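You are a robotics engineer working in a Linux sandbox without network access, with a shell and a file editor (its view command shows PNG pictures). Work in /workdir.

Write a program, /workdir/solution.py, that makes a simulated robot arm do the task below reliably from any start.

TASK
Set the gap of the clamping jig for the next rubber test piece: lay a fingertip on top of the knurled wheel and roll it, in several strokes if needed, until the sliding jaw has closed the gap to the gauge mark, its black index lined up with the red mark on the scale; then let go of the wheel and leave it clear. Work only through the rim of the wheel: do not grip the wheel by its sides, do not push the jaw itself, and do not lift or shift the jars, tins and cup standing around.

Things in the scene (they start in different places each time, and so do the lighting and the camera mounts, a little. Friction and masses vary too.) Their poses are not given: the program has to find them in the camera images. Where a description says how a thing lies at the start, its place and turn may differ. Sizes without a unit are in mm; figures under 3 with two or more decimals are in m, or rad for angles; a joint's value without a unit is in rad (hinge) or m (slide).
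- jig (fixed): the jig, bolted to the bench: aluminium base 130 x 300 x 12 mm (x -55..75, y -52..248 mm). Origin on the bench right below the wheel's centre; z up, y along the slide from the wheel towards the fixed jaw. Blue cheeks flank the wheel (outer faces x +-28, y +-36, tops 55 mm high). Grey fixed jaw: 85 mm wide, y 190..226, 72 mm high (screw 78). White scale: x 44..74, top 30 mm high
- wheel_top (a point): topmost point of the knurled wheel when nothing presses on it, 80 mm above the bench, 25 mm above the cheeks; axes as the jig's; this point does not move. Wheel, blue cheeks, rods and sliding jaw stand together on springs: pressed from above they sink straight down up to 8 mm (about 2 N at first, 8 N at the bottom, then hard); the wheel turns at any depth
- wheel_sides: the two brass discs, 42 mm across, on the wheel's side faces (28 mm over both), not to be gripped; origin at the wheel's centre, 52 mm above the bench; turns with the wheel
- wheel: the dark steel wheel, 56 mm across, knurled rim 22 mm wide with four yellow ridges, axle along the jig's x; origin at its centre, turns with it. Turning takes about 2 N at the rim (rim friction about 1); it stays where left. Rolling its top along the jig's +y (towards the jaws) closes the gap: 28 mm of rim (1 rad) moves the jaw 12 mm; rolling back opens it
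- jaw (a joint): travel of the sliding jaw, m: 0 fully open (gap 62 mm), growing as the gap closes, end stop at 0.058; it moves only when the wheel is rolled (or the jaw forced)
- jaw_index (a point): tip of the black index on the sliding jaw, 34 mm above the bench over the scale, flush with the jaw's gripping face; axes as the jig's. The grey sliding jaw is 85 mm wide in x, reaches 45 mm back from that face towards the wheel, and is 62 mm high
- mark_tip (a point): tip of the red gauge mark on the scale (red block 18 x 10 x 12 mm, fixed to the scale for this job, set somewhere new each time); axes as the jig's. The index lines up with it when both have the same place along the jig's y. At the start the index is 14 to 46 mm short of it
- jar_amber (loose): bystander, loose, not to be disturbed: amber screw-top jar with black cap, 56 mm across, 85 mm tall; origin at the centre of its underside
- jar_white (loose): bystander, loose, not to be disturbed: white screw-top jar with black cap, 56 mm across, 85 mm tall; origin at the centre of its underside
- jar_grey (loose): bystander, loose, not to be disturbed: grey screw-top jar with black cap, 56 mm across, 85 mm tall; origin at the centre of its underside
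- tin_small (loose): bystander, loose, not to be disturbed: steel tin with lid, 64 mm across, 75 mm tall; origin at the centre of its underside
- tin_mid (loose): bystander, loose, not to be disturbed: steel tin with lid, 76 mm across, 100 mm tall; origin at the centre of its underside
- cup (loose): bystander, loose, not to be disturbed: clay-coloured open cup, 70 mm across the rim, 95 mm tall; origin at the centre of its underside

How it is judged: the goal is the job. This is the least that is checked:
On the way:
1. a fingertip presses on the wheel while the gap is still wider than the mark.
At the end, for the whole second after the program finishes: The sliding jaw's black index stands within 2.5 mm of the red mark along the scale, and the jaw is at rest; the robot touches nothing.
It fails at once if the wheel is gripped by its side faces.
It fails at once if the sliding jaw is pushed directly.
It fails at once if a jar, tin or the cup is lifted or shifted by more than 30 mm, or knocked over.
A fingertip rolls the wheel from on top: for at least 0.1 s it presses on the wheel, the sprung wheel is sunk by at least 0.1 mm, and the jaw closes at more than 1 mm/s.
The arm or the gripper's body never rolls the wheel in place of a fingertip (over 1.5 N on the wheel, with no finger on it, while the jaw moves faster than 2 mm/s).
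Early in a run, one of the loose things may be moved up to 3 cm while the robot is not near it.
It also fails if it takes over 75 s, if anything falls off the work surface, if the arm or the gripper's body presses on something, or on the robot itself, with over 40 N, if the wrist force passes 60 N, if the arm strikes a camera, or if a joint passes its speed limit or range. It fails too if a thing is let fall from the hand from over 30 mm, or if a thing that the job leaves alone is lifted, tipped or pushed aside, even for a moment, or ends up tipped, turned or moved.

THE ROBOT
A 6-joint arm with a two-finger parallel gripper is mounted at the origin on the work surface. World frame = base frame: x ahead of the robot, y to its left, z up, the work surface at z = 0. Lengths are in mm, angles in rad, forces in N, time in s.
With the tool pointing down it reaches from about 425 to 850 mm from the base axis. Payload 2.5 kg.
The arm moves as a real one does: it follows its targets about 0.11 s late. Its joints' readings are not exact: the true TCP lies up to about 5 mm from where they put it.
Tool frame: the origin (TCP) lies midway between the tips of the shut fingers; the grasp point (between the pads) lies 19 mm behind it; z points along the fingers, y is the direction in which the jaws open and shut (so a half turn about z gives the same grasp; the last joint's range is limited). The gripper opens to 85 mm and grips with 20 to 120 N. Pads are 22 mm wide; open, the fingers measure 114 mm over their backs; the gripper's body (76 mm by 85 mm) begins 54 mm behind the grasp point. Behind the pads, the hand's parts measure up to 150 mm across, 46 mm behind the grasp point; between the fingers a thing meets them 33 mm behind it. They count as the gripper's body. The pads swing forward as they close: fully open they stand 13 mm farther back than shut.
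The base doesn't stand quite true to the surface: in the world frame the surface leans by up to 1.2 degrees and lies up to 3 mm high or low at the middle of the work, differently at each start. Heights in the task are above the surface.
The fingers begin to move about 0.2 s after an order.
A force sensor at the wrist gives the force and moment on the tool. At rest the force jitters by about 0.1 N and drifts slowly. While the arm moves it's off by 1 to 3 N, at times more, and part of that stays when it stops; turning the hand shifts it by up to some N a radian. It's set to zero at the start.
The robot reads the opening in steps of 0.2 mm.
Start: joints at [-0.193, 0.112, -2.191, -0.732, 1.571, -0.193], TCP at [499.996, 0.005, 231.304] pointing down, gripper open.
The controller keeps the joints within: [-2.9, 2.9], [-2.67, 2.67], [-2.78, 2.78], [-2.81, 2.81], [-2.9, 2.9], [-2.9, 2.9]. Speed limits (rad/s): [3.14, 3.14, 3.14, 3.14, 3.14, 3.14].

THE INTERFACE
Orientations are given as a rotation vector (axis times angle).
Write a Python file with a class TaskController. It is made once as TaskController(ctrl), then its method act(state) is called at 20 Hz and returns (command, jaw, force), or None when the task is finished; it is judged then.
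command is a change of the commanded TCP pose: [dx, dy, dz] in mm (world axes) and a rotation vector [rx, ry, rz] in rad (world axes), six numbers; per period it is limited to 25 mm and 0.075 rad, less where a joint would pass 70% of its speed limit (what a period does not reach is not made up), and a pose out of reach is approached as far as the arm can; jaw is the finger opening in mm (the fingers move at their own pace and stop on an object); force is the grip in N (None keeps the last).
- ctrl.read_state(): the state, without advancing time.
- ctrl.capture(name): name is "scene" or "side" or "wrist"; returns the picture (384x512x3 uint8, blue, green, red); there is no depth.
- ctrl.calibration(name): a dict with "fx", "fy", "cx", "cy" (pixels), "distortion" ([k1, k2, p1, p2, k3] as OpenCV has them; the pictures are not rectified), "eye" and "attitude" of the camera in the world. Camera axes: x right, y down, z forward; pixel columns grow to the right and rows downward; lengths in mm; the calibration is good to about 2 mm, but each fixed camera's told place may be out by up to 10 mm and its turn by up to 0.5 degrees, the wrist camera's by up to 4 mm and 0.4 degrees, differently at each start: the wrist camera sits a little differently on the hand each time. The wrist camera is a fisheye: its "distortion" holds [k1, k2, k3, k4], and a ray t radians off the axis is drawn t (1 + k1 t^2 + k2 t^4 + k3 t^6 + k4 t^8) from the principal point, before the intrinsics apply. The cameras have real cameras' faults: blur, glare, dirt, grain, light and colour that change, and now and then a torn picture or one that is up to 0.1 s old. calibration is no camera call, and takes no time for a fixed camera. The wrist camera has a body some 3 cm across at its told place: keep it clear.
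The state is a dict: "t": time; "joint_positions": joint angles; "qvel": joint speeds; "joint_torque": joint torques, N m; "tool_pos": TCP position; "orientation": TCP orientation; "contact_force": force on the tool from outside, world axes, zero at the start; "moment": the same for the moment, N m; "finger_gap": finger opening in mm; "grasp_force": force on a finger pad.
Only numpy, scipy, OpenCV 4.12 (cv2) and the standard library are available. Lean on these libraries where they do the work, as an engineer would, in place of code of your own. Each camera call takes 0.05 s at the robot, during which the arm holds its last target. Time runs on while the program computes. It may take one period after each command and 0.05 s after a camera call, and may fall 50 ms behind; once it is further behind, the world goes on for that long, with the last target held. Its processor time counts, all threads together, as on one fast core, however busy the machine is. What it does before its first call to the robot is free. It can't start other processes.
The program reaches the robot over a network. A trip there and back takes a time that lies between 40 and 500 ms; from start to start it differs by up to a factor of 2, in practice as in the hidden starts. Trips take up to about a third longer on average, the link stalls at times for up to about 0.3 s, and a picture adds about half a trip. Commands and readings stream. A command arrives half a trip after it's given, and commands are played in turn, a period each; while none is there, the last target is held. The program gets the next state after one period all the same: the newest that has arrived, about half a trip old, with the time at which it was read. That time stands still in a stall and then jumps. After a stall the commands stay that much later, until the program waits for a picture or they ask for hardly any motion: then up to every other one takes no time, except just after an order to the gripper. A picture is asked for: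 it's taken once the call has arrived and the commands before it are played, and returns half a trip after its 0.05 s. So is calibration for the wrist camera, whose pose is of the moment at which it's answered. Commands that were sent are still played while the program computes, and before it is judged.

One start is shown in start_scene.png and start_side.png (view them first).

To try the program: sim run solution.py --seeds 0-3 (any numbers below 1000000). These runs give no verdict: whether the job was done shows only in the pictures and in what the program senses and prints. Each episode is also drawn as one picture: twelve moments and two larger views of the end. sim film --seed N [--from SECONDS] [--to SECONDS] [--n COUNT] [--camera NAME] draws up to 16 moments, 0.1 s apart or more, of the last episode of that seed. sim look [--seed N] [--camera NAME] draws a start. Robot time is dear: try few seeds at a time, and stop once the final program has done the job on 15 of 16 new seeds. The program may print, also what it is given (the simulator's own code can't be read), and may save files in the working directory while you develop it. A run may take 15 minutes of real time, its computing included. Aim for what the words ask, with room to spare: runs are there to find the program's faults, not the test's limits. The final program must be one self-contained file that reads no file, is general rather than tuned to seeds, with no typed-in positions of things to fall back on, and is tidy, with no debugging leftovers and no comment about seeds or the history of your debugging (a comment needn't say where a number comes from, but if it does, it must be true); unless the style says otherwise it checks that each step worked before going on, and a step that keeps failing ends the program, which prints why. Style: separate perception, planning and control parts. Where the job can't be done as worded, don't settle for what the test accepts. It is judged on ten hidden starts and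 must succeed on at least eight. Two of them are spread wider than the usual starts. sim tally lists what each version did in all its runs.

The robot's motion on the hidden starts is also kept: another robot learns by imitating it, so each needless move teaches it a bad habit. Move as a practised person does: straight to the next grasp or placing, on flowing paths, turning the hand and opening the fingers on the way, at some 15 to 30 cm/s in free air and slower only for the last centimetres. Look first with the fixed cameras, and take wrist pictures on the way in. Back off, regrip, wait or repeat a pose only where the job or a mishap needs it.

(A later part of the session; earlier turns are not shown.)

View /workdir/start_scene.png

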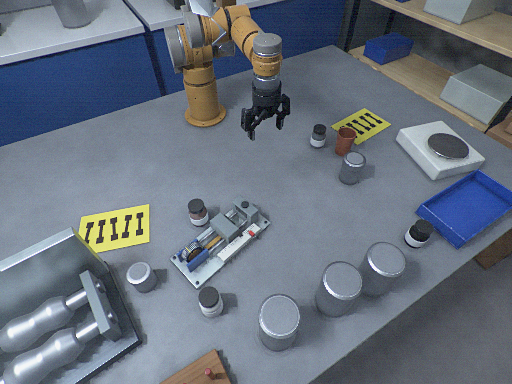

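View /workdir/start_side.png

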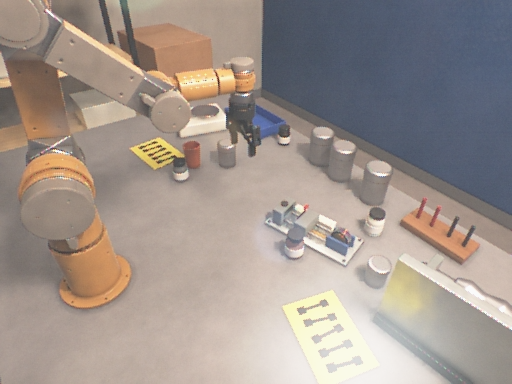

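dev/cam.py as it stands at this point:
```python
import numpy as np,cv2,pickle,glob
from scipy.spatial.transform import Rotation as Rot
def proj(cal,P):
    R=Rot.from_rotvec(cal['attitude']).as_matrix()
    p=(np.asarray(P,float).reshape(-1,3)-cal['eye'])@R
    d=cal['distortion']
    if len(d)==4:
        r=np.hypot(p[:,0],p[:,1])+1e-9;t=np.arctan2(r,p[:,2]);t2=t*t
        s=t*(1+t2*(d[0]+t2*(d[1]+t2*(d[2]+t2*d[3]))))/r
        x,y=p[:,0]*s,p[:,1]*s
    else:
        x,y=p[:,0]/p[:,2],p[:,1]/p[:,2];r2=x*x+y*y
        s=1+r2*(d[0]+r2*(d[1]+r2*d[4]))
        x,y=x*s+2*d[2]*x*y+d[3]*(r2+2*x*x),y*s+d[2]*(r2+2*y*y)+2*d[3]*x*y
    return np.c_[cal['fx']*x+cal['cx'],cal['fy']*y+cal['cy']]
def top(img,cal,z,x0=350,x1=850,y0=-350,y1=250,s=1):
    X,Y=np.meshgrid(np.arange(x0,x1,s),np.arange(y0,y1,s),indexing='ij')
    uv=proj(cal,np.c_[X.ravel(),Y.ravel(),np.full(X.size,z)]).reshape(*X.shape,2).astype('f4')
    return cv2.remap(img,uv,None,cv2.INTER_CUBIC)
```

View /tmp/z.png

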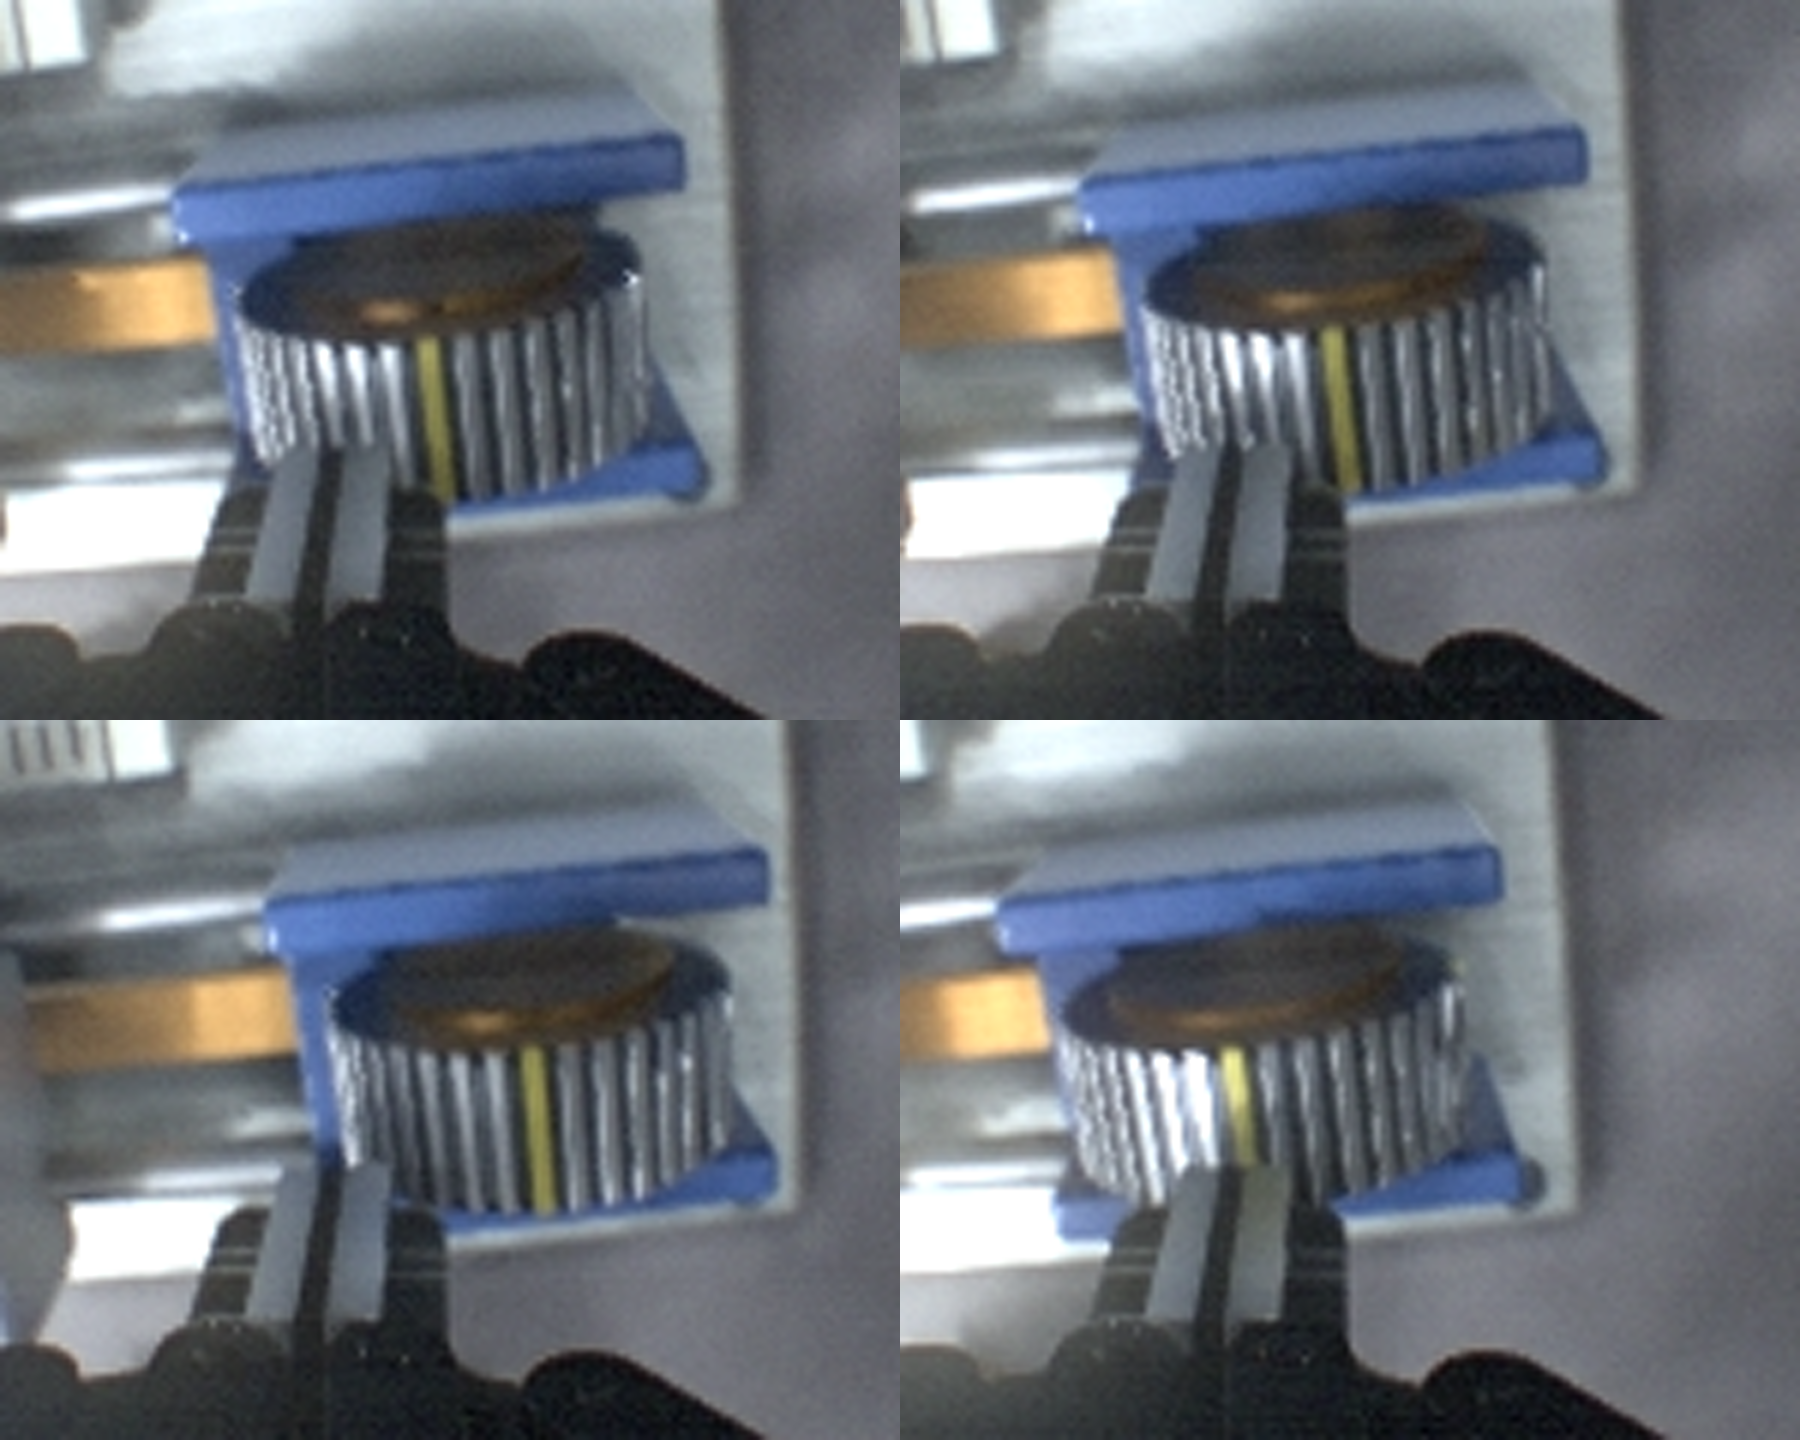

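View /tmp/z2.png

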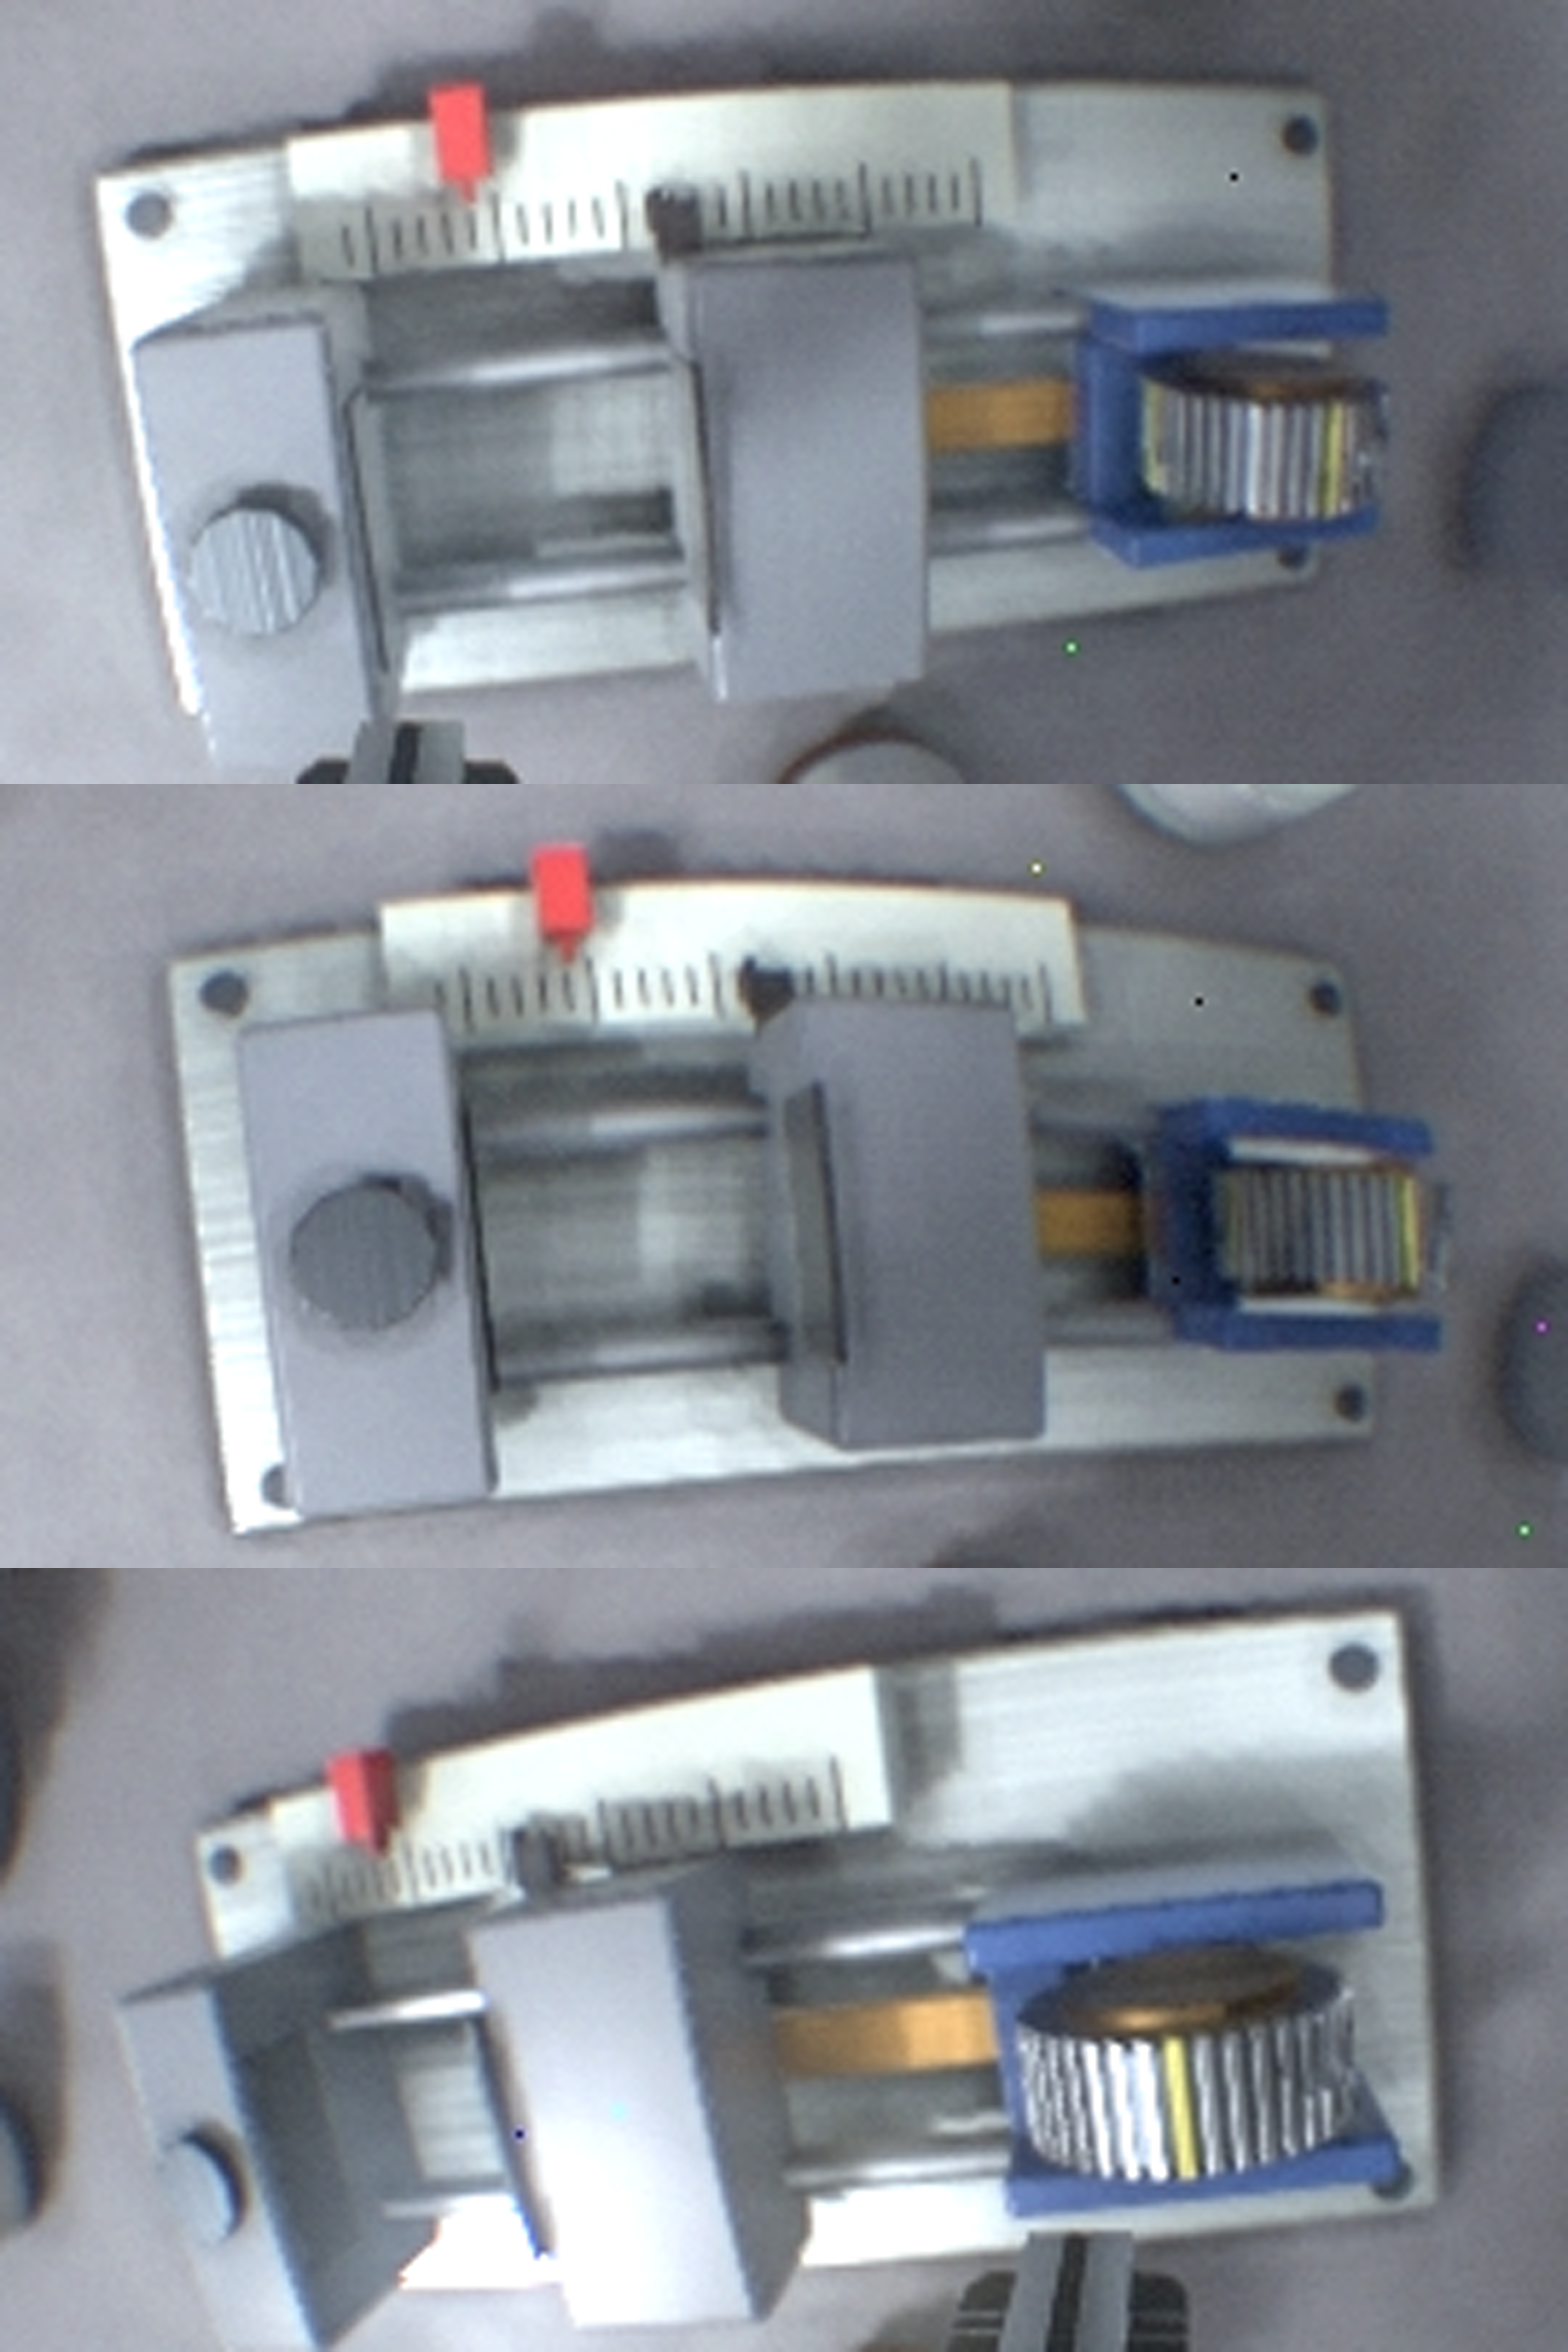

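```bash
cd /workdir/dev; python3 -c "
from cam import *
rows=[]
for f in sorted(glob.glob('../data/start*')):
    d=pickle.load(open(f,'rb'));im,c=d['wrist'];st=d['state'];R=Rot.from_rotvec(st['orientation'])
    a=im[215:300,135:345].astype('f4');a=a*150/np.median(a)
    a=cv2.resize(np.clip(a,0,255).astype('u1'),None,fx=7,fy=7,interpolation=cv2.INTER_CUBIC)
    for x in(-11,11):
      for y in(42.66,49.7,-42.66,-49.7):
        for z in(-13,-50):
            u=(proj(c,st['tool_pos']+R.apply([x,y,z]))[0]-[135,215]+.5)*7
            cv2.circle(a,tuple(int(v) for v in u),3,(0,0,255),-1)
    rows.append(a)
cv2.imwrite('/tmp/z.png',cv2.vconcat(rows))"
```

View /tmp/z.png

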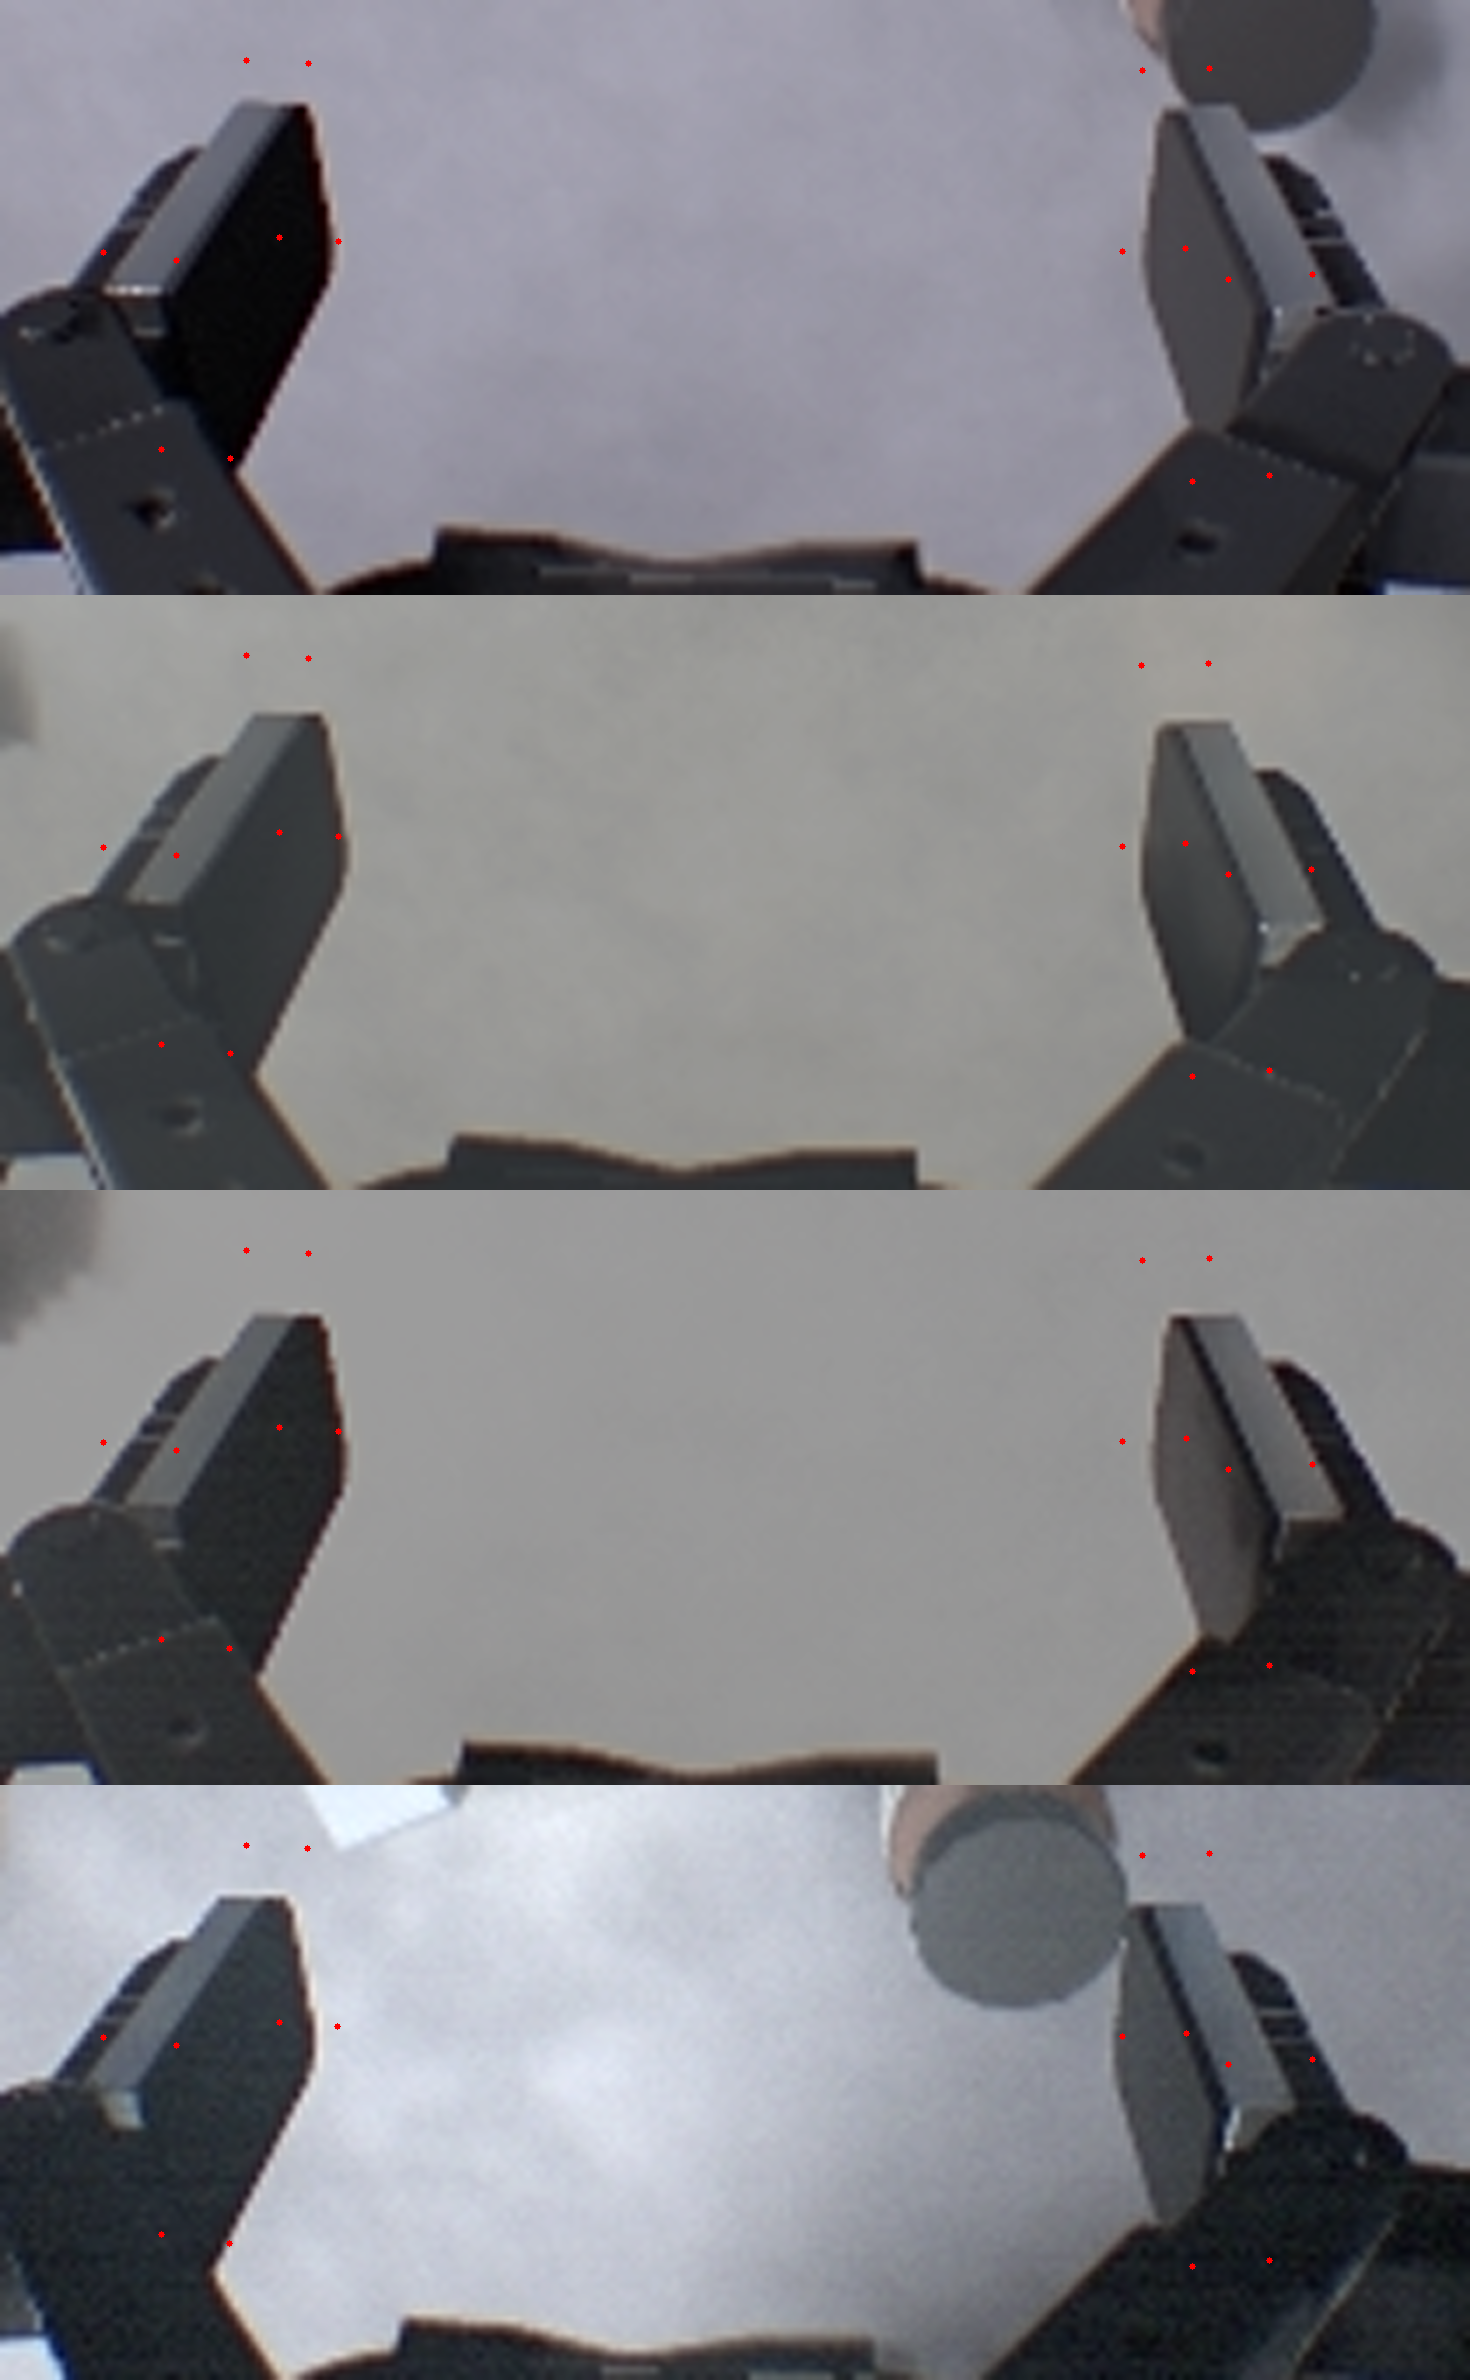

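```bash
cd /workdir/dev; cat > ba.py <<'E'
from cam import *
from scipy.optimize import least_squares
np.set_printoptions(precision=2,suppress=True,linewidth=200)
d,pics,log,w,yaw=pickle.load(open(glob.glob('../data/probe1*')[0],'rb'))
def segs():
    S=[]
    def rect(x0,x1,y0,y1,z):
        c=[(x0,y0,z),(x1,y0,z),(x1,y1,z),(x0,y1,z)]
        for i in range(4):S.append((c[i],c[(i+1)%4]))
    rect(-55,75,-52,248,12);rect(-42.5,42.5,190,226,72);rect(19,28,-36,36,55);rect(-28,-19,-36,36,55);rect(44,74,55,205,30)
    return S
# hand-picked corners (6x crops, shown scaled by 1568/1620)
k=1620/1568
def px(u,v,o,row):return [u*k/6+o[0]-.5,(v*k-810*row)/6+o[1]-.5]
obs={0:[((75,248,12),px(97,178,(165,100),0)),((75,-52,12),px(1327,84,(165,100),0)),((42.5,226,72),px(134,346,(165,100),0)),((42.5,190,72),px(327,320,(165,100),0)),((28,-36,55),px(1386,299,(165,100),0)),((28,36,55),px(1113,305,(165,100),0))],
1:[((75,248,12),px(168,962,(175,45),1)),((-55,248,12),px(233,1533,(175,45),1)),((-55,-52,12),px(1373,1436,(175,45),1)),((42.5,226,72),px(238,1032,(175,45),1)),((42.5,190,72),px(443,1010,(175,45),1)),((-42.5,190,72),px(492,1492,(175,45),1)),((-28,-36,55),px(1440,1348,(175,45),1))],
4:[((75,248,12),px(196,1836,(50,110),2)),((75,-52,12),px(1400,1612,(50,110),2)),((-55,-52,12),px(1440,2203,(50,110),2)),((28,-36,55),px(1380,1882,(50,110),2)),((28,36,55),px(968,1925,(50,110),2)),((42.5,226,72),px(120,2002,(50,110),2))]}
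T={}
for i,o in obs.items():
    P=np.array([a for a,b in o],float);U=np.array([b for a,b in o])
    f=lambda t:(proj(pics[i][1],Rot.from_rotvec(t[3:]).apply(P)+t[:3])-U).ravel()
    r=least_squares(f,np.r_[w,0,0,0,yaw]);print(i,r.x[:3],r.x[3:]*57.3,r.fun);T[i]=r.x
def rect(i,z,x0=-70,x1=90,y0=-70,y1=260,s=5):
    X,Y=np.meshgrid(np.arange(x0,x1,1/s),np.arange(y0,y1,1/s),indexing='ij');t=T[i]
    uv=proj(pics[i][1],Rot.from_rotvec(t[3:]).apply(np.c_[X.ravel(),Y.ravel(),np.full(X.size,z)])+t[:3]).reshape(*X.shape,2).astype('f4')
    a=np.clip(cv2.remap(pics[i][0],uv,None,cv2.INTER_CUBIC)*1.9,0,255).astype('u1')
    for y in range(-60,y1,10):
        cv2.line(a,((y-y0)*s,0),((y-y0)*s,12),(0,255,0));cv2.putText(a,str(y),((y-y0)*s-12,25),0,.4,(0,255,0))
    for x in range(-60,x1,10):
        cv2.line(a,(0,(x-x0)*s),(12,(x-x0)*s),(0,255,0));cv2.putText(a,str(x),(15,(x-x0)*s+4),0,.4,(0,255,0))
    return a
if __name__=='__main__':
    cv2.imwrite('/tmp/z.png',cv2.vconcat([rect(0,13),rect(0,55)]))
    cv2.imwrite('/tmp/z2.png',cv2.vconcat([rect(i,z,30,90,40,220,9) for i,z in((0,30),(1,30),(4,30),(0,62))]))
E
python3 ba.py
```

View /tmp/z.png

View /tmp/z2.png

```text
0 [542.95 -87.95  -6.7 ] [-0.8  -1.   23.35] [ 0.73 -0.44 -0.24  0.11 -0.36  0.31 -0.43 -0.01 -0.65 -0.64  0.95  0.57]
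1 [541.14 -88.37  -5.55] [-0.57  1.55 22.94] [ 0.21  0.56  0.86 -0.32 -0.06 -0.08 -1.25  0.08 -0.11 -1.09  0.79  0.22 -0.54  0.81]
4 [540.5  -87.2   -6.35] [ 1.29  1.44 22.88] [ 0.04 -0.44 -0.05  0.19 -0.32  0.24  0.41 -0.51 -0.24  0.08  0.18  0.47]
```

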